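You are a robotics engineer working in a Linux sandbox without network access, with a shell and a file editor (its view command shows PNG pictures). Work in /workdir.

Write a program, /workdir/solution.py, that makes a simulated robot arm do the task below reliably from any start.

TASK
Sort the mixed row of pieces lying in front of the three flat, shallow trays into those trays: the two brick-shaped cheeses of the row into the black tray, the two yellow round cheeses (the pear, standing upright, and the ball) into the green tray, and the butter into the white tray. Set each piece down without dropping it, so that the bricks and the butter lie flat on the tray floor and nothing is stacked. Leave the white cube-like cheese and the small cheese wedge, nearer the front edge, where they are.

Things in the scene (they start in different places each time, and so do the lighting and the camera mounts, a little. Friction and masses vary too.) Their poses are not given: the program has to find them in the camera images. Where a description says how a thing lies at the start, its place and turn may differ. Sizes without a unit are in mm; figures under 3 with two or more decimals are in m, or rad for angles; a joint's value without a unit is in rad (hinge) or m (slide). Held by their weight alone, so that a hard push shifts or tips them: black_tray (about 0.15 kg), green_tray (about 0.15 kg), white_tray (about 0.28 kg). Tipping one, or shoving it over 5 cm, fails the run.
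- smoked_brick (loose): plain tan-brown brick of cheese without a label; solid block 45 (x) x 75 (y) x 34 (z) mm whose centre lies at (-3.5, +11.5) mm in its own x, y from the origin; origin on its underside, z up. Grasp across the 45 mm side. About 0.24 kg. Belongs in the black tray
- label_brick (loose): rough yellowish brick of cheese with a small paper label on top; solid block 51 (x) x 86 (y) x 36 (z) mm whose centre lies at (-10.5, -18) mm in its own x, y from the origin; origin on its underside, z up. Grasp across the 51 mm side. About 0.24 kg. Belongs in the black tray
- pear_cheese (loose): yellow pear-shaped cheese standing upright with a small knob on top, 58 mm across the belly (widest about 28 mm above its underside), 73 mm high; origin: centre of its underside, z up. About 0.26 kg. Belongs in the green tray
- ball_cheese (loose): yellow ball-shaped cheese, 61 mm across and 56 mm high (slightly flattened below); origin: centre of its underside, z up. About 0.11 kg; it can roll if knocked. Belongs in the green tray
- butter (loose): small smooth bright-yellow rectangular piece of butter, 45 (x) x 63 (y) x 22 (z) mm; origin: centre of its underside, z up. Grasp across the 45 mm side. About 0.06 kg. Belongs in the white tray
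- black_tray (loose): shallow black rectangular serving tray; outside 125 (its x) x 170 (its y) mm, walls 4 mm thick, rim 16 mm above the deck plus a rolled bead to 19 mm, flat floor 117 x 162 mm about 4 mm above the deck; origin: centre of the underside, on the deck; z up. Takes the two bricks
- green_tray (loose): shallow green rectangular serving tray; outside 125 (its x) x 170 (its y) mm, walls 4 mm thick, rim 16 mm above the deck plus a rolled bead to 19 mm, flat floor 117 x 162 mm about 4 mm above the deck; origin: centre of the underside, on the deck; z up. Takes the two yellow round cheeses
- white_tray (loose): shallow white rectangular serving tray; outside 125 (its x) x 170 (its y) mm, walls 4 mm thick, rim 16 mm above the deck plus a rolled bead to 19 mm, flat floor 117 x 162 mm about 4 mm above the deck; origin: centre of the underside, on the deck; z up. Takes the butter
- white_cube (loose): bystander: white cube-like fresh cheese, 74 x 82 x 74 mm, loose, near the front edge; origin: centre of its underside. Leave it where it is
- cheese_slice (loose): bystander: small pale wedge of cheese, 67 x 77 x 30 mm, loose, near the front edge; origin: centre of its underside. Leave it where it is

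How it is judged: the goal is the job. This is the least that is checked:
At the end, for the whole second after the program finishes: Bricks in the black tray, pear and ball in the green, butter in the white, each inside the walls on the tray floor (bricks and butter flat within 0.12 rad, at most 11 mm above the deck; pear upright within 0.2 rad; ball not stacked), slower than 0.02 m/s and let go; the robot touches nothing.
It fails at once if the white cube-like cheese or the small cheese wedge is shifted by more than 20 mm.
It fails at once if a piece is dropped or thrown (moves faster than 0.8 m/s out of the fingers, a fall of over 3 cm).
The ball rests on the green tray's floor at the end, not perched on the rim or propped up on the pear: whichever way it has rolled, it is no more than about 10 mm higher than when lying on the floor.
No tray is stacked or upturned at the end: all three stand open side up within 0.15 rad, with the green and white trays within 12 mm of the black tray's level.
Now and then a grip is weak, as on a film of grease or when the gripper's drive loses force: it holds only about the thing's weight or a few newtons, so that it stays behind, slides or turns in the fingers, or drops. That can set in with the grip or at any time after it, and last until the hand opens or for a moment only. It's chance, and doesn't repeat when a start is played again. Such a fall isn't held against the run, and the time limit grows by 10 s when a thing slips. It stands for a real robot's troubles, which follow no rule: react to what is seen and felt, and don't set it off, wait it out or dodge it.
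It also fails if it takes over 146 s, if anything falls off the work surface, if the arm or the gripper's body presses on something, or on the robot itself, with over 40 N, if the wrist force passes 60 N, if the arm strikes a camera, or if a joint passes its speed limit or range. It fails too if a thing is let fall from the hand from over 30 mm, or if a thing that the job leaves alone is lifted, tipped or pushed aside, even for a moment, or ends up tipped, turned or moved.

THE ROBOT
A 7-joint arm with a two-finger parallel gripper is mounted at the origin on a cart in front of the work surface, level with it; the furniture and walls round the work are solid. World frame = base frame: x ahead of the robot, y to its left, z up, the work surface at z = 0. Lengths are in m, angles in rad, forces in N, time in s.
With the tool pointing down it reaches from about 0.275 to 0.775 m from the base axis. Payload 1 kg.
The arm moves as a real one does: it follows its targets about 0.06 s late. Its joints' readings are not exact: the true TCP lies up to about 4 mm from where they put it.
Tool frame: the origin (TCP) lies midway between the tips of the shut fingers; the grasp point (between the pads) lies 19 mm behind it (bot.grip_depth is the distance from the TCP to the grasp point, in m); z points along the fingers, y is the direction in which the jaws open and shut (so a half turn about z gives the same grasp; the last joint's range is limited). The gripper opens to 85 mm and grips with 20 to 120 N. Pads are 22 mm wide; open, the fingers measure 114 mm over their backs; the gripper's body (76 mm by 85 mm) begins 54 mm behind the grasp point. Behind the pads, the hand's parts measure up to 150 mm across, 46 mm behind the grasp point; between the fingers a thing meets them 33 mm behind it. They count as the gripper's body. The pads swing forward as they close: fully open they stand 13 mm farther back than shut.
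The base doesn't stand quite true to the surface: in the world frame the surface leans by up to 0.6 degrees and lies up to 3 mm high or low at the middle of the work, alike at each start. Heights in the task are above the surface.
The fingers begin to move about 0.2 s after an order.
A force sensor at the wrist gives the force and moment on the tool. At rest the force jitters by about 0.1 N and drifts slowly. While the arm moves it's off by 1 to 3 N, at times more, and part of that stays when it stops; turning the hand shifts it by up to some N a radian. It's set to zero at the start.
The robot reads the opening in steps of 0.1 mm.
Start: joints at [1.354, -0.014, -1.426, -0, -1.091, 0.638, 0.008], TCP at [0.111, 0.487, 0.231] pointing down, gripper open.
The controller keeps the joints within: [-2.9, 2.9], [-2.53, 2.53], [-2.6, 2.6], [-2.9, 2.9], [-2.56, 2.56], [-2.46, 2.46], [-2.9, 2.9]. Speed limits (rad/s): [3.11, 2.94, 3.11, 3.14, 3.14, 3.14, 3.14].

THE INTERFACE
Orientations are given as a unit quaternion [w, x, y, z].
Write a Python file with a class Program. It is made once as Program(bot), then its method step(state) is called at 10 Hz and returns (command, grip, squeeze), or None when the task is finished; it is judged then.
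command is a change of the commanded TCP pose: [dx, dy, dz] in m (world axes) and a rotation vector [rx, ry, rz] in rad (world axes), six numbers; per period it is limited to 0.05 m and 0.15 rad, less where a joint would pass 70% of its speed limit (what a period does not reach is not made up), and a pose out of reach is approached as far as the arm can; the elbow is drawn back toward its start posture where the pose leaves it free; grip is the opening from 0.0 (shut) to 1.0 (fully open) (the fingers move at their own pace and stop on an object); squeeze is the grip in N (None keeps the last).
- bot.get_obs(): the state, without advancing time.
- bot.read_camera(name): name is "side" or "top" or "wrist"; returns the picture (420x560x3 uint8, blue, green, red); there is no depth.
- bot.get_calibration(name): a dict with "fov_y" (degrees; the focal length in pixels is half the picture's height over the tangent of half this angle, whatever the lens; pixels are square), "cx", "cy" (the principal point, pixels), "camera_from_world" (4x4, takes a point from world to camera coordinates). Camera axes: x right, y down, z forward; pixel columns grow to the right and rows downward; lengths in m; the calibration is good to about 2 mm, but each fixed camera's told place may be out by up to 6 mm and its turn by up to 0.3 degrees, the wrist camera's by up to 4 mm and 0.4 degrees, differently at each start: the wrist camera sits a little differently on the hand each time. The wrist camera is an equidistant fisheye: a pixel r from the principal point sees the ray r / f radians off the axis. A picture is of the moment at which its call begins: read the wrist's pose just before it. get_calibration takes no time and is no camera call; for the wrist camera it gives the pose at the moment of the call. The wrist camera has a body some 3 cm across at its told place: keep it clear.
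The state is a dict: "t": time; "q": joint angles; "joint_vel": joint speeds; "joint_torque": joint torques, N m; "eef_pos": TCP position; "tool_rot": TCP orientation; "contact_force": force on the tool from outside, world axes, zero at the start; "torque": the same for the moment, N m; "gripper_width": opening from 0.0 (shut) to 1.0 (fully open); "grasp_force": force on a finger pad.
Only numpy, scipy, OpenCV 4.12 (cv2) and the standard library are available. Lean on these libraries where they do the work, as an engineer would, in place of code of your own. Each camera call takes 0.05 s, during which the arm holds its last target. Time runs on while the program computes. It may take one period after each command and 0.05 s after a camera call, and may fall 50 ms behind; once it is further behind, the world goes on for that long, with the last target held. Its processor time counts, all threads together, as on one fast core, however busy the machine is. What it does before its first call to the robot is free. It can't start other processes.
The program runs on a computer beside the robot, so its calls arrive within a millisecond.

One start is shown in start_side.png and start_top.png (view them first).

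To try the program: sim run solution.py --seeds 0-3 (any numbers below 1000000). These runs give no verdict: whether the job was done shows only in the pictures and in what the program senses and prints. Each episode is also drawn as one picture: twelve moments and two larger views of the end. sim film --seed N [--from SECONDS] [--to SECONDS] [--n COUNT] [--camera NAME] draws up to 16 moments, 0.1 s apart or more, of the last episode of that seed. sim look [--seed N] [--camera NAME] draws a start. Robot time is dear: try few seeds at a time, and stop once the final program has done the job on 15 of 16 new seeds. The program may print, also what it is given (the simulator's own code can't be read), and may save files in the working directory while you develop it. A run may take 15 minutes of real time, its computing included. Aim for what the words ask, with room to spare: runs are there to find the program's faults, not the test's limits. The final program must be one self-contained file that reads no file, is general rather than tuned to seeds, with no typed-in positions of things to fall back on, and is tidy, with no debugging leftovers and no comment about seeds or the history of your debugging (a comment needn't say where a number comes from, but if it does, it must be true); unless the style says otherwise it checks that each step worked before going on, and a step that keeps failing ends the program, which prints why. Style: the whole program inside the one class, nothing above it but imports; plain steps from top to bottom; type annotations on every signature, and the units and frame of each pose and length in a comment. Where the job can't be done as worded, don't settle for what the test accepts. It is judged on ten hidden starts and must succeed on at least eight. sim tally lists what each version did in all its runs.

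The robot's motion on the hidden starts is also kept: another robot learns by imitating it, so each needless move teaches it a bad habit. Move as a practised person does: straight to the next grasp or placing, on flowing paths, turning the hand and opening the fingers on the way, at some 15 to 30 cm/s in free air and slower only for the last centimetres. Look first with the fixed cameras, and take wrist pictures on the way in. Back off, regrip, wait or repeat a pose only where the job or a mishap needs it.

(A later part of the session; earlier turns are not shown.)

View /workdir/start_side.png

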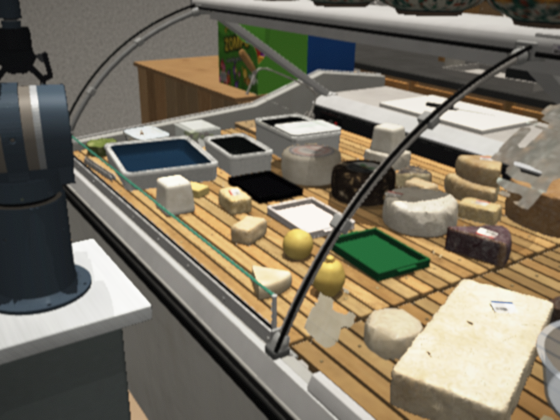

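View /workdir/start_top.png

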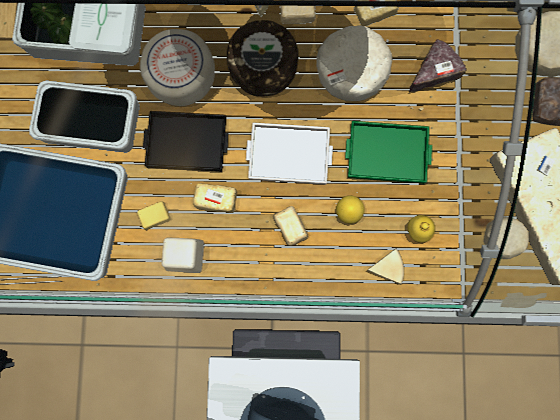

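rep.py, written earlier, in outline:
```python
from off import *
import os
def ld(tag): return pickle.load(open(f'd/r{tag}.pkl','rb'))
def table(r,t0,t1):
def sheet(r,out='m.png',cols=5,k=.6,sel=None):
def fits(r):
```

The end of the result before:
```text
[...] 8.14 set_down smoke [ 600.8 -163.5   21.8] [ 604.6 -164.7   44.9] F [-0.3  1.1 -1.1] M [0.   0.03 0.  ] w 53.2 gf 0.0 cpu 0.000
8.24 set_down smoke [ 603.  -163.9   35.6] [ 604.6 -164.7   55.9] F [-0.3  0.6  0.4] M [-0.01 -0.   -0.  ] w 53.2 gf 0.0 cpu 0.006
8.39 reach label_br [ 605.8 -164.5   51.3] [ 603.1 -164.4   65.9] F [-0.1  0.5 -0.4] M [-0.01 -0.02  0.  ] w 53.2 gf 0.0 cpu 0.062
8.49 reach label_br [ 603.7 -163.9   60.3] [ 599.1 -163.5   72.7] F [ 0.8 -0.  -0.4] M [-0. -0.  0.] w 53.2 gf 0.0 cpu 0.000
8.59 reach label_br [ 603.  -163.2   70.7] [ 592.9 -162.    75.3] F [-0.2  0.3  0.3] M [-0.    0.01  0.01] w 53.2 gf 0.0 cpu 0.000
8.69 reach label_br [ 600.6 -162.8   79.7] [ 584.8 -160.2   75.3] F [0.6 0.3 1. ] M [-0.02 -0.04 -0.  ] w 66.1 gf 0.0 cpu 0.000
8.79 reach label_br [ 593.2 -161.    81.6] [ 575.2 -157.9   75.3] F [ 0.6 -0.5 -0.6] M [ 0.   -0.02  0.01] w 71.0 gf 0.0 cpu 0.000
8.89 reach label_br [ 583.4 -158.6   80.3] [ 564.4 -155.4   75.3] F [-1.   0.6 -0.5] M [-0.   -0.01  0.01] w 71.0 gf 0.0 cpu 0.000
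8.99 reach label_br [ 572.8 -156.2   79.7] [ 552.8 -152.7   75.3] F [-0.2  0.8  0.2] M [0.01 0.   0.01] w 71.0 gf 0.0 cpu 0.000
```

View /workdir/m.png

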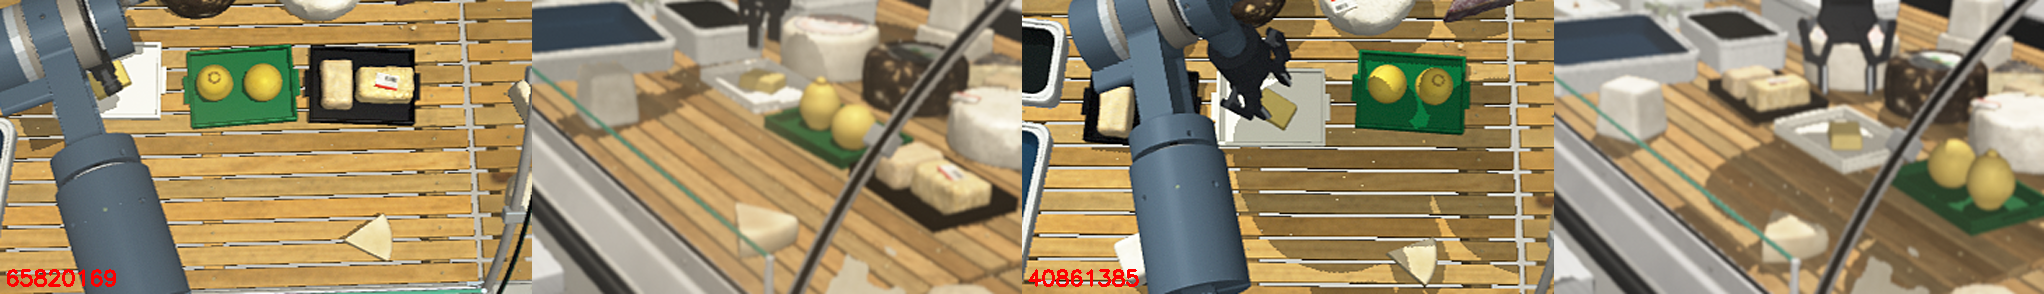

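```bash
cd /workdir && export OMP_NUM_THREADS=1 && python3 -c "
from rep import *
r=ld('65820169'); fits(r); table(r,11.5,14.2)
print(np.linalg.inv(r['poses']['black_tray'])@r['poses']['label_brick'])
print(np.linalg.inv(r['poses']['black_tray'])@r['poses']['smoked_brick'])
r=ld('40861385'); fits(r); table(r,24.5,27)
"
```

```bash
cd /workdir && export OMP_NUM_THREADS=1 && (cat solution.py wrap.txt; echo "SALT=0; WHO=lambda g:['pear',g.choice(['smoked_brick','label_brick']),g.choice(['ball','butter'])]"; cat drop.txt) > dev.py; sim run dev.py --seeds 6-7 | grep -v drawn
```

```text
2.5 reach smo smoked_brick [ 1.  -1.2  0. ] -3.0 0.92
6.2 carry smo black_tray [-0.5 -2.5  0. ] 2.0 0.95
6.2 carry smo smoked_brick [-0.7  1.3  0. ] 0.0 0.97
8.2 set_down  smoked_brick [0.6 0.7 0. ] -0.0 0.97
9.7 reach lab label_brick [ 2.4 -0.1  0. ] -2.0 0.93
12.0 carry lab black_tray [-0.2 -5.6  0. ] -1.0 0.95
12.0 carry lab label_brick [-0.7 -0.5  0. ] -3.0 0.74
14.1 set_down  label_brick [ 0.7 -0.7  0. ] 1.0 0.74
14.1 set_down  smoked_brick [-0.4 -1.   0. ] 1.0 0.83
14.8 reach pea pear [-3.6 -3.9  0. ] 0.0 1.00
18.2 carry pea green_tray [2.4 1.  0. ] -1.0 0.99
18.2 carry pea pear [-1.1 -0.3  0. ] 0.0 0.97
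20.1 set_down  pear [-1.1 -0.9  0. ] -0.0 0.99
20.9 reach bal ball [0.1 2.5 0. ] 0.0 1.00
23.3 carry bal green_tray [0.5 0.4 0. ] 0.0 0.99
23.3 carry bal ball [0.  0.3 0. ] 0.0 0.99
25.3 set_down  ball [-1.   0.3  0. ] 0.0 0.99
25.3 set_down  pear [0.1 2.5 0. ] -0.0 0.95
26.2 reach but butter [0.6 0.6 0. ] 4.0 0.98
28.6 carry but white_tray [ 0.9 -1.2  0. ] 0.0 0.98
28.6 carry but butter [-0.2  0.9  0. ] 0.0 0.98
30.5 set_down  butter [ 0.7 -0.1  0. ] 3.0 0.98
11.54 carry label_br [ 478.4 -137.2   60.2] [ 494.4 -151.4   71.8] F [-1.2  2.  -3.7] M [ 0.21  0.09 -0.02] w 50.8 gf 31.3 cpu 0.000
11.64 carry label_br [ 488.8 -145.3   74.5] [ 510.  -163.9   72.7] F [-1.1  0.8 -1.7] M [ 0.14  0.05 -0.01] w 50.8 gf 31.3 cpu 0.000
11.74 carry label_br [ 503.4 -156.9   80.6] [ 527.6 -178.    72.7] F [-0.2  0.4 -1.5] M [ 0.12 -0.01 -0.  ] w 50.8 gf 31.3 cpu 0.000
11.84 carry label_br [ 519.3 -170.3   80. ] [ 545.8 -192.7   72.7] F [-0.6  0.7 -2.2] M [ 0.13  0.   -0.01] w 50.8 gf 31.3 cpu 0.001
11.94 carry label_br [ 536.4 -184.8   78.8] [ 563.4 -206.9   72.6] F [ 0.1 -0.6 -2.8] M [ 0.12 -0.01 -0.01] w 50.8 gf 31.3 cpu 0.001
12.04 carry label_br [ 554.5 -199.5   78.6] [ 579.  -219.4   69.8] F [ 0.5  0.2 -2.7] M [ 0.11 -0.03 -0.  ] w 50.8 gf 31.3 cpu 0.010
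12.19 carry label_br [ 571.6 -212.9   77.3] [ 591.2 -230.7   63.7] F [-0.9  0.3 -1.8] M [ 0.21  0.11 -0.02] w 50.8 gf 31.3 cpu 0.047
12.29 carry label_br [ 585.1 -224.    73.5] [ 598.7 -239.4   55.4] F [-0.  -1.3 -2.1] M [ 0.11 -0.05 -0.  ] w 50.8 gf 31.3 cpu 0.001
12.39 carry label_br [ 597.1 -235.2   66.7] [ 600.6 -242.4   46.1] F [ 0.4 -0.1 -2. ] M [ 0.07 -0.09  0.01] w 50.8 gf 31.4 cpu 0.000
12.49 carry label_br [ 601.8 -241.9   57.1] [ 600.6 -242.4   36.6] F [ 0.6 -1.2 -1.7] M [ 0.04 -0.11  0.01] w 50.3 gf 33.4 cpu 0.000
12.59 set_down label [ 601.9 -242.8   47.2] [ 600.6 -242.4   34.1] F [-0.3 -0.4 -2.2] M [ 0.1  0.  -0. ] w 50.2 gf 40.0 cpu 0.001
12.69 set_down label [ 601.7 -242.3   39.3] [ 600.6 -242.4   31.6] F [ 0.5 -0.2 -3.8] M [ 0.12 -0.01 -0.01] w 50.2 gf 40.0 cpu 0.000
12.79 set_down label [ 600.8 -241.8   35.6] [ 600.6 -242.4   29.1] F [ 0.2  0.1 -2.4] M [ 0.12  0.   -0.01] w 50.2 gf 40.0 cpu 0.000
12.89 set_down label [ 601.5 -242.    33.3] [ 600.6 -242.4   26.6] F [ 0.4 -0.1 -2. ] M [ 0.11 -0.03 -0.01] w 50.2 gf 40.0 cpu 0.000
12.99 set_down label [ 601.5 -241.9   30.1] [ 600.6 -242.4   24.1] F [ 0.3 -0.2 -2. ] M [ 0.11 -0.02 -0.01] w 50.2 gf 40.0 cpu 0.000
13.09 set_down label [ 600.9 -242.    26.7] [ 600.6 -242.4   21.6] F [-0.2  0.1 -2.4] M [ 0.1  -0.02 -0.  ] w 50.2 gf 40.0 cpu 0.000
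13.19 set_down label [ 600.7 -242.1   23.7] [ 600.6 -242.4   19.1] F [-0.1  0.2 -2.3] M [ 0.12 -0.02 -0.  ] w 50.2 gf 40.0 cpu 0.000
13.29 set_down label [ 600.7 -242.1   21.1] [ 600.6 -242.4   18.1] F [-0.1  0.1 -2.3] M [ 0.11 -0.01 -0.01] w 50.2 gf 40.0 cpu 0.000
13.39 set_down label [ 600.6 -242.    19.1] [ 600.6 -242.4   19.1] F [-1.3  2.7  7.4] M [ 0.11  0.1  -0.03] w 50.2 gf 41.2 cpu 0.008
13.49 set_down label [ 600.6 -242.    19.1] [ 600.6 -242.4   19.1] F [-1.8  2.5  9.1] M [ 0.    0.19 -0.06] w 50.2 gf 41.5 cpu 0.000
13.59 set_down label [ 600.6 -242.    19. ] [ 600.6 -242.4   19.1] F [-1.8  2.5  9. ] M [-0.    0.18 -0.05] w 50.2 gf 41.5 cpu 0.000
13.69 set_down label [ 600.7 -242.1   18.9] [ 600.6 -242.4   21.7] F [-0.3 -0.  -0.2] M [ 0.07 -0.   -0.01] w 58.8 gf 0.0 cpu 0.000
13.79 set_down label [ 600.7 -242.1   18.9] [ 600.6 -242.4   28.5] F [-0.1 -0.  -0.3] M [ 0.07 -0.01 -0.01] w 58.8 gf 0.0 cpu 0.000
13.89 set_down label [ 599.2 -241.6   19.2] [ 600.6 -242.4   38.1] F [ 0.4  0.3 -0.9] M [ 0.07 -0.02  0.01] w 58.8 gf 0.0 cpu 0.000
13.99 set_down label [ 597.  -241.1   25.8] [ 600.6 -242.4   49.1] F [-1.   0.3 -0.8] M [ 0.07  0.02 -0.01] w 58.8 gf 0.0 cpu 0.001
14.09 set_down label [ 599.1 -241.7   39.8] [ 600.6 -242.4   60.1] F [-0.1 -0.3  0. ] M [ 0.07 -0.01  0.  ] w 58.8 gf 0.0 cpu 0.006
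[[-1.     0.018  0.     0.001]
 [-0.018 -1.     0.    -0.032]
 [ 0.     0.     1.     0.004]
 [ 0.     0.     0.     1.   ]]
[[-0.034 -0.999  0.    -0.002]
 [ 0.999 -0.034  0.     0.045]
 [ 0.     0.     1.     0.004]
 [ 0.     0.     0.     1.   ]]
2.5 reach smo smoked_brick [12.9  0.5  0. ] -9.0 0.91
5.8 carry smo black_tray [-2.5 -0.7  0. ] -1.0 0.96
5.8 carry smo smoked_brick [0.2 1.5 0. ] 1.0 0.93
7.8 set_down  smoked_brick [-0.6  1.1  0. ] 2.0 0.97
9.2 reach bal ball [-1. -3.  0.] 0.0 1.00
11.9 carry bal green_tray [ 2.1 -3.4  0. ] -1.0 0.99
11.9 carry bal ball [2.6 3.  0. ] -0.0 0.95
14.7 set_down  ball [0.9 1.3 0. ] 0.0 1.00
15.6 reach pea pear [-7.4  4.7  0. ] 0.0 1.00
18.1 carry pea green_tray [0.4 2.4 0. ] 0.0 0.99
18.1 carry pea pear [-0.   1.1  0. ] -0.0 0.95
20.1 set_down  pear [-0.8  0.4  0. ] -0.0 0.96
20.1 set_down  ball [-0.9  2.   0. ] 0.0 0.94
20.9 reach lab label_brick [-0.  -1.9  0. ] -0.0 0.85
25.1 carry lab black_tray [-0.6  0.4  0. ] 1.0 0.96
25.1 carry lab label_brick [ 3.9 -0.4  0. ] 0.0 0.78
28.0 set_down  label_brick [2.  0.5 0. ] 3.0 0.93
28.0 set_down  smoked_brick [2.1 3.  0. ] -3.0 0.88
29.3 reach but butter [5.1 3.1 0. ] 2.0 0.89
31.6 carry but white_tray [ 3.  -2.9  0. ] 0.0 0.97
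31.6 carry but butter [1.2 0.9 0. ] 2.0 0.99
33.7 set_down  butter [ 0.  -1.6  0. ] 2.0 0.99
24.58 carry label_br [547.8  37.4  58. ] [561.1  72.6  56.2] F [-0.4  0.3 -2.7] M [ 0.06 -0.    0.  ] w 50.2 gf 39.1 cpu 0.000
24.68 carry label_br [554.3  61.2  58.1] [567.   94.2  56.2] F [-1.1 -0.2 -2.8] M [0.05 0.   0.01] w 50.2 gf 39.1 cpu 0.002
24.78 carry label_br [560.5  83.6  58.1] [572.5 114.   56.2] F [-0.1  0.2 -1.7] M [ 0.05 -0.    0.  ] w 50.2 gf 39.1 cpu 0.002
24.88 carry label_br [566.2 104.3  58.1] [577.3 131.8  56.2] F [-1.3 -0.1 -3. ] M [ 0.04 -0.01  0.  ] w 50.2 gf 39.1 cpu 0.000
24.98 carry label_br [571.4 123.2  58.1] [581.6 147.2  56.2] F [-1.   0.1 -2.9] M [ 0.04  0.02 -0.  ] w 50.2 gf 39.1 cpu 0.000
25.08 carry label_br [577.2 139.9  58. ] [585.1 160.   55.7] F [-0.6  0.4 -3.4] M [ 0.04 -0.01  0.  ] w 50.2 gf 39.1 cpu 0.011
25.23 carry label_br [582.4 153.4  57. ] [587.8 170.   55.7] F [-0.5 -1.1 -2.2] M [-0.1   0.03  0.  ] w 50.2 gf 39.1 cpu 0.058
25.33 carry label_br [585.3 164.   56.1] [589.6 177.   55.7] F [-0.4 -0.6 -3. ] M [0.03 0.   0.01] w 50.2 gf 39.1 cpu 0.000
25.43 carry label_br [588.6 173.9  56.1] [590.6 180.5  55.7] F [-0.4  0.5 -3. ] M [ 0.05 -0.01  0.01] w 50.2 gf 39.1 cpu 0.000
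25.53 carry label_br [590.3 179.5  56.1] [590.7 180.9  55.7] F [-0.7 -0.  -2.5] M [ 0.04 -0.01  0.01] w 50.2 gf 39.1 cpu 0.000
25.63 set_down label [590.7 181.3  56. ] [590.7 180.9  53.2] F [-0.3  0.5 -2.7] M [ 0.03 -0.    0.  ] w 50.2 gf 39.1 cpu 0.000
25.73 set_down label [590.8 181.4  55.9] [590.7 180.9  50.7] F [-0.4  0.3 -2.2] M [ 0. -0.  0.] w 50.2 gf 39.1 cpu 0.002
25.83 set_down label [591.2 181.5  54.8] [590.7 180.9  48.2] F [-0.8  0.4 -3. ] M [0.   0.03 0.  ] w 50.2 gf 39.1 cpu 0.000
25.93 set_down label [592.4 181.8  52.7] [590.7 180.9  45.7] F [-0.1  0.2 -2.4] M [ 0.01 -0.02  0.  ] w 50.2 gf 39.1 cpu 0.000
26.03 set_down label [591.9 181.7  49.4] [590.7 180.9  43.2] F [-0.2  0.1 -3. ] M [0. 0. 0.] w 50.2 gf 39.1 cpu 0.000
26.13 set_down label [591.  181.4  45.7] [590.7 180.9  40.7] F [-0.4  0.4 -2.6] M [0.01 0.01 0.  ] w 50.2 gf 39.1 cpu 0.000
26.23 set_down label [590.7 181.3  42.7] [590.7 180.9  38.2] F [-0.5 -0.2 -2.6] M [-0.    0.01  0.  ] w 50.2 gf 39.1 cpu 0.000
26.33 set_down label [590.8 181.4  40.1] [590.7 180.9  35.7] F [-0.4 -0.1 -2.5] M [0.   0.01 0.01] w 50.2 gf 39.1 cpu 0.002
26.43 set_down label [590.8 181.3  37.6] [590.7 180.9  33.2] F [-0.1  0.2 -2.3] M [-0. -0.  0.] w 50.2 gf 39.1 cpu 0.000
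26.53 set_down label [590.7 181.3  35. ] [590.7 180.9  30.7] F [-0.1  0.2 -2.5] M [-0.    0.01  0.  ] w 50.2 gf 39.1 cpu 0.000
26.63 set_down label [590.7 181.3  32.5] [590.7 180.9  28.2] F [-0.2  0.2 -2.4] M [0.   0.   0.01] w 50.2 gf 39.1 cpu 0.001
26.73 set_down label [590.7 181.3  29.9] [590.7 180.9  25.7] F [-0.1  0.3 -2.5] M [-0.  0.  0.] w 50.2 gf 39.1 cpu 0.000
26.83 set_down label [590.7 181.3  27.4] [590.7 180.9  23.2] F [-0.2  0.1 -2.6] M [0.   0.01 0.01] w 50.2 gf 39.1 cpu 0.000
26.93 set_down label [590.7 181.3  24.9] [590.7 180.9  22.2] F [-0.3  0.4 -2.9] M [0.01 0.01 0.  ] w 50.2 gf 39.1 cpu 0.000
```

```text
seed 6: ran (72.8 s, 1.65 s of it while the program computed)
  peaks (forces smoothed over 0.04 s; joint_speed as a share of its limit): {'wrist_N': 23.04, 'joint_speed': 0.42}
  printed:
    tag 44609993
    drops {'pear': 0.3326296433853394, np.str_('label_brick'): 0.5360520869234509, np.str_('ball'): 0.38758018813952033}
    4.5 forced drop ball
    5.0 s, ball: slipped out of the fingers
    16.3 forced drop label_brick
    16.8 s, label_brick: slipped out of the fingers
    39.4 forced drop pear
    39.9 s, pear: slipped out of the fingers
    53.8 s, pear: does not yet lie as it should in its tray
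    All five pieces are in their trays after 71.3 s
seed 7: ran (54.34 s, 0.59 s of it while the program computed)
  peaks (forces smoothed over 0.04 s; joint_speed as a share of its limit): {'wrist_N': 53.19, 'joint_speed': 0.49}
  printed:
    tag 33333312
    drops {'pear': 0.41501762965410216, np.str_('smoked_brick'): 0.5423412011558272, np.str_('ball'): 0.35616801988894253}
    4.5 forced drop ball
    5.0 s, ball: slipped out of the fingers
    16.0 forced drop pear
    16.5 s, pear: slipped out of the fingers
    27.8 forced drop smoked_brick
    28.3 s, smoked_brick: slipped out of the fingers
    46.6 s, label_brick: put down as the grip went weak
    All five pieces are in their trays after 52.9 s
2 run
```

```bash
cd /workdir && export OMP_NUM_THREADS=1 && python3 -c "
from rep import *
finals(['44609993','33333312'],'f.png')
r=ld('33333312'); sheet(r,cols=7,k=.5)
F=[np.linalg.norm(l['st']['contact_force']) for l in r['L']]; i=np.argmax(F); t=r['L'][i]['st']['t']; table(r,t-2.5,t+1.5)
for e in r['E']: print('%.1f'%e[0],e[1],e[2], np.degrees(e[3][0].pick[3:]).round(), np.degrees(e[3][0].place[3:]).round(), round(e[3][0].clearance,4))
r=ld('44609993'); sheet(r,'m1.png',cols=7,k=.5)
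for e in r['E']: print('%.1f'%e[0],e[1],e[2], np.degrees(e[3][0].pick[3:]).round(), np.degrees(e[3][0].place[3:]).round(), round(e[3][0].clearance,4))
"
```

View /workdir/m.png

View /workdir/m1.png

```text
44.14 reach label_br [599.3 214.4  81.3] [569.5 198.8  76.4] F [ 0.9 -0.5  0.5] M [ 0.01 -0.05 -0.  ] w 65.6 gf 0.0 cpu 0.000
44.24 reach label_br [582.7 204.7  82.1] [550.2 188.3  76.4] F [ 0.3 -0.2 -1.2] M [ 0.01 -0.03 -0.  ] w 71.0 gf 0.0 cpu 0.000
44.34 reach label_br [563.  194.3  81. ] [530.9 177.7  76.4] F [-0.9  0.3  0.8] M [ 0.03 -0.02 -0.  ] w 71.0 gf 0.0 cpu 0.002
44.44 reach label_br [543.  183.7  80.6] [513.1 168.   74.4] F [-0.3 -0.   0.4] M [ 0.02 -0.01  0.01] w 71.0 gf 0.0 cpu 0.008
44.59 reach label_br [525.1 174.1  80.4] [499.  160.2  68.8] F [1.6 0.8 0.7] M [ 0.08 -0.11  0.  ] w 71.0 gf 0.0 cpu 0.027
44.69 reach label_br [509.9 165.5  77. ] [490.  155.3  60.4] F [ 0.2 -0.2 -0.1] M [ 0.03  0.   -0.  ] w 71.0 gf 0.0 cpu 0.001
44.79 reach label_br [496.2 158.6  69.8] [486.7 153.4  50.5] F [-0.3  0.3 -0.4] M [0.04 0.02 0.  ] w 71.0 gf 0.0 cpu 0.001
44.89 reach label_br [489.3 154.7  60.6] [486.7 153.4  40. ] F [-0.9 -0.  -1. ] M [ 0.04  0.04 -0.01] w 71.0 gf 0.0 cpu 0.001
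44.99 reach label_br [488.  153.7  51.8] [486.7 153.4  29.8] F [-0.2  0.1 -0.4] M [ 0.04 -0.   -0.  ] w 71.0 gf 0.0 cpu 0.002
45.09 reach label_br [488.8 154.3  40.1] [486.7 153.4  21.2] F [-0.1  0.4 -0.2] M [ 0.06 -0.03  0.  ] w 71.0 gf 0.0 cpu 0.002
45.19 reach label_br [487.5 154.   27.9] [486.7 153.4  15. ] F [ 0.1  0.1 -0.1] M [ 0.06 -0.02  0.  ] w 71.0 gf 0.0 cpu 0.000
45.29 grasp label_br [486.4 153.6  18.6] [486.7 153.4  12.3] F [ 0.1 -0.  -0.2] M [ 0.06 -0.01  0.01] w 71.0 gf 0.0 cpu 0.000
45.39 grasp label_br [486.1 153.5  13.5] [486.7 153.4  12.3] F [-0.2 -0.2  0. ] M [ 0.07 -0.01 -0.  ] w 71.0 gf 0.0 cpu 0.000
45.49 grasp label_br [486.4 153.6  12.4] [486.7 153.4  12.3] F [0.1 0.  0.2] M [ 0.06 -0.03  0.  ] w 71.0 gf 0.0 cpu 0.000
45.59 grasp label_br [486.6 153.7  12.5] [486.7 153.4  12.3] F [ 0.2 -0.4  0. ] M [ 0.06 -0.02  0.  ] w 58.0 gf 0.0 cpu 0.000
45.69 grasp label_br [486.8 153.7  12.6] [486.7 153.4  12.3] F [-2.2  1.  18.9] M [-0.09  0.71 -0.05] w 50.6 gf 32.1 cpu 0.000
45.79 carry label_br [486.8 153.7  12.6] [486.7 153.4  16.3] F [-1.6 -0.3 17.5] M [-0.29  0.63 -0.05] w 50.6 gf 32.0 cpu 0.027
45.89 carry label_br [486.8 153.7  12.5] [486.7 153.4  26.8] F [ 0.3  0.3 -0.6] M [ 0.11 -0.11  0.  ] w 50.3 gf 34.9 cpu 0.001
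45.99 carry label_br [484.8 152.8  15.2] [486.7 153.4  24.3] F [ 0.3  0.6 -2.1] M [ 0.11 -0.11  0.  ] w 50.5 gf 21.8 cpu 0.009
46.09 carry label_br [484.8 152.7  23.1] [486.7 153.4  21.8] F [ 1.5  0.6 -1.2] M [ 0.14 -0.15  0.01] w 50.1 gf 40.6 cpu 0.000
46.19 carry label_br [485.6 153.   24.1] [486.7 153.4  19.3] F [ 0.1  0.1 -2.5] M [ 0.1  -0.03  0.  ] w 50.1 gf 40.6 cpu 0.000
46.29 carry label_br [486.6 153.4  24. ] [486.7 153.4  16.8] F [-0.  -0.4 -2.6] M [ 0.1  -0.03 -0.  ] w 50.1 gf 40.6 cpu 0.000
46.39 carry label_br [488.5 154.3  22.5] [486.7 153.4  14.3] F [-0.  -0.  -2.3] M [ 0.11 -0.03 -0.  ] w 50.1 gf 40.6 cpu 0.000
46.49 carry label_br [489.1 154.6  19.6] [486.7 153.4  12.3] F [ 0.4 -0.1 -2.3] M [ 0.11 -0.04  0.01] w 50.1 gf 40.6 cpu 0.000
46.59 recover label_ [489.1 154.6  18. ] [486.7 153.4  18. ] F [-5.6  2.3 55.7] M [-0.65  2.24 -0.17] w 50.1 gf 47.6 cpu 0.000
46.69 recover label_ [489.1 154.6  18.1] [486.7 153.4  18. ] F [-2.7  2.6 36.4] M [-0.31  1.4  -0.11] w 50.1 gf 45.3 cpu 0.000
46.79 recover label_ [489.  154.6  18.2] [486.7 153.4  18. ] F [-1.6  1.9 14.2] M [-0.12  0.76 -0.08] w 50.1 gf 42.6 cpu 0.000
46.89 recover label_ [489.  154.6  18.1] [486.7 153.4  18. ] F [0.1 0.2 0.2] M [ 0.06 -0.04  0.01] w 63.2 gf 0.0 cpu 0.000
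46.99 reach label_br [489.  154.6  18.1] [487.4 153.8  17.3] F [-0.4 -0.1 -0.1] M [ 0.06 -0.02  0.  ] w 71.0 gf 0.0 cpu 0.087
47.19 reach label_br [487.8 154.1  17.8] [489.1 154.6  15.6] F [-0.1 -0.2  0. ] M [ 0.06 -0.01 -0.  ] w 71.0 gf 0.0 cpu 0.032
47.29 reach label_br [487.7 154.3  17.8] [489.1 154.5  13.7] F [ 0.1 -0.1  0.7] M [ 0.05 -0.02  0.  ] w 71.0 gf 0.0 cpu 0.000
47.39 reach label_br [487.9 155.   16.8] [489.1 154.5  12.4] F [-0.1  0.2  0.4] M [ 0.07 -0.02 -0.  ] w 71.0 gf 0.0 cpu 0.001
47.49 grasp label_br [488.4 154.8  15.2] [489.1 154.5  12.3] F [ 0.1 -0.3 -0.1] M [ 0.06 -0.02 -0.  ] w 71.0 gf 0.0 cpu 0.000
47.59 grasp label_br [488.4 154.8  13.9] [489.1 154.5  12.3] F [ 0.2  0.  -0.4] M [ 0.06 -0.02 -0.  ] w 71.0 gf 0.0 cpu 0.000
47.69 grasp label_br [488.9 154.9  13.5] [489.1 154.5  12.3] F [ 0.3 -0.1 -0.2] M [ 0.06 -0.02 -0.  ] w 71.0 gf 0.0 cpu 0.000
47.79 grasp label_br [489.1 154.9  13.4] [489.1 154.5  12.3] F [-0.1  0.1 -0.1] M [ 0.07 -0.01 -0.  ] w 58.0 gf 0.0 cpu 0.000
47.89 grasp label_br [489.4 155.   13.6] [489.1 154.5  12.3] F [-2.1  1.6 20.5] M [-0.04  0.79 -0.06] w 50.6 gf 31.7 cpu 0.000
47.99 carry label_br [489.4 155.   13.6] [489.1 154.5  16.3] F [-2.2  1.4 19.5] M [-0.03  0.78 -0.05] w 50.6 gf 31.7 cpu 0.027
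48.09 carry label_br [489.4 155.   13.6] [489.1 154.5  26.8] F [-2.2  1.4 19.4] M [-0.03  0.77 -0.09] w 50.6 gf 31.8 cpu 0.000
0.3 reach ball [75. -0. -0.] [79. -0. -0.] 0.0141
3.2 grasp ball [75. -0. -0.] [79. -0. -0.] 0.0141
3.8 carry ball [75. -0. -0.] [79. -0. -0.] 0.0141
5.0 recover ball [75. -0. -0.] [79. -0. -0.] 0.0141
7.2 reach ball [105.   0.  -0.] [109.   0.  -0.] 0.0086
10.0 grasp ball [105.   0.  -0.] [109.   0.  -0.] 0.0086
10.5 carry ball [105.   0.  -0.] [109.   0.  -0.] 0.0086
12.1 set_down ball [105.   0.  -0.] [109.   0.  -0.] 0.0086
13.2 reach pear [105.   0.  -0.] [109.   0.  -0.] 0.0164
14.9 grasp pear [105.   0.  -0.] [109.   0.  -0.] 0.0164
15.4 carry pear [105.   0.  -0.] [109.   0.  -0.] 0.0164
16.5 recover pear [105.   0.  -0.] [109.   0.  -0.] 0.0164
17.9 reach pear [30. -0. -0.] [63. -0. -0.] 0.0141
21.7 grasp pear [30. -0. -0.] [63. -0. -0.] 0.0141
22.2 carry pear [30. -0. -0.] [63. -0. -0.] 0.0141
23.8 set_down pear [30. -0. -0.] [63. -0. -0.] 0.0141
25.1 reach smoked_brick [38. -0. -0.] [-3. -0.  0.] 0.0064
26.7 grasp smoked_brick [38. -0. -0.] [-3. -0.  0.] 0.0064
27.2 carry smoked_brick [38. -0. -0.] [-3. -0.  0.] 0.0064
28.3 recover smoked_brick [38. -0. -0.] [-3. -0.  0.] 0.0064
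29.8 reach smoked_brick [19. -0. -0.] [-3. -0.  0.] 0.0064
32.4 grasp smoked_brick [19. -0. -0.] [-3. -0.  0.] 0.0064
32.9 carry smoked_brick [19. -0. -0.] [-3. -0.  0.] 0.0064
34.4 set_down smoked_brick [19. -0. -0.] [-3. -0.  0.] 0.0064
36.1 reach butter [60. -2. -3.] [60. -0. -0.] 0.0146
37.8 grasp butter [60. -2. -3.] [60. -0. -0.] 0.0146
38.3 carry butter [60. -2. -3.] [60. -0. -0.] 0.0146
42.7 set_down butter [60. -2. -3.] [60. -0. -0.] 0.0146
43.8 reach label_brick [75. -6.  2.] [87. -6.  0.] 0.013
45.3 grasp label_brick [75. -6.  2.] [87. -6.  0.] 0.013
45.8 carry label_brick [75. -6.  2.] [87. -6.  0.] 0.013
46.6 recover label_brick [75. -6.  2.] [87. -6.  0.] 0.013
47.0 reach label_brick [77. -6.  1.] [86. -6.  0.] 0.013
47.5 grasp label_brick [77. -6.  1.] [86. -6.  0.] 0.013
48.0 carry label_brick [77. -6.  1.] [86. -6.  0.] 0.013
51.3 set_down label_brick [77. -6.  1.] [86. -6.  0.] 0.013
0.5 reach ball [75. -0. -0.] [74. -0. -0.] 0.014
3.5 grasp ball [75. -0. -0.] [74. -0. -0.] 0.014
4.0 carry ball [75. -0. -0.] [74. -0. -0.] 0.014
5.0 recover ball [75. -0. -0.] [74. -0. -0.] 0.014
7.6 reach ball [60. -0. -0.] [52. -0. -0.] 0.01
10.2 grasp ball [60. -0. -0.] [52. -0. -0.] 0.01
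10.7 carry ball [60. -0. -0.] [52. -0. -0.] 0.01
12.3 set_down ball [60. -0. -0.] [52. -0. -0.] 0.01
13.3 reach label_brick [69. -0. -0.] [-0. -0.  0.] 0.0065
14.8 grasp label_brick [69. -0. -0.] [-0. -0.  0.] 0.0065
15.3 carry label_brick [69. -0. -0.] [-0. -0.  0.] 0.0065
16.8 recover label_brick [69. -0. -0.] [-0. -0.  0.] 0.0065
22.7 reach label_brick [ 13.   3. -12.] [-2.  0.  6.] 0.0065
25.4 grasp label_brick [ 13.   3. -12.] [-2.  0.  6.] 0.0065
25.9 carry label_brick [ 13.   3. -12.] [-2.  0.  6.] 0.0065
27.5 set_down label_brick [ 13.   3. -12.] [-2.  0.  6.] 0.0065
28.9 reach smoked_brick [ 74. -12.   3.] [ 88. -12.   0.] 0.0153
30.9 grasp smoked_brick [ 74. -12.   3.] [ 88. -12.   0.] 0.0153
31.4 carry smoked_brick [ 74. -12.   3.] [ 88. -12.   0.] 0.0153
33.2 set_down smoked_brick [ 74. -12.   3.] [ 88. -12.   0.] 0.0153
34.4 reach pear [ 5. -0. -0.] [90.  0.  0.] 0.0198
38.2 grasp pear [ 5. -0. -0.] [90.  0.  0.] 0.0198
38.7 carry pear [ 5. -0. -0.] [90.  0.  0.] 0.0198
39.9 recover pear [ 5. -0. -0.] [90.  0.  0.] 0.0198
43.0 reach pear [ 66. -20.   9.] [ 74.   4. -10.] 0.0026
45.8 grasp pear [ 66. -20.   9.] [ 74.   4. -10.] 0.0026
46.3 carry pear [ 66. -20.   9.] [ 74.   4. -10.] 0.0026
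50.9 set_down pear [ 66. -20.   9.] [ 74.   4. -10.] 0.0026
53.8 recover pear [ 66. -20.   9.] [ 74.   4. -10.] 0.0026
54.9 reach pear [ 89. -56.   1.] [ 52.  24. -18.] 0.009
58.3 grasp pear [ 89. -56.   1.] [ 52.  24. -18.] 0.009
58.8 carry pear [ 89. -56.   1.] [ 52.  24. -18.] 0.009
63.1 set_down pear [ 89. -56.   1.] [ 52.  24. -18.] 0.009
64.0 reach butter [66. -0. -0.] [35. -0. -0.] 0.0159
67.2 grasp butter [66. -0. -0.] [35. -0. -0.] 0.0159
67.8 carry butter [66. -0. -0.] [35. -0. -0.] 0.0159
69.6 set_down butter [66. -0. -0.] [35. -0. -0.] 0.0159
```

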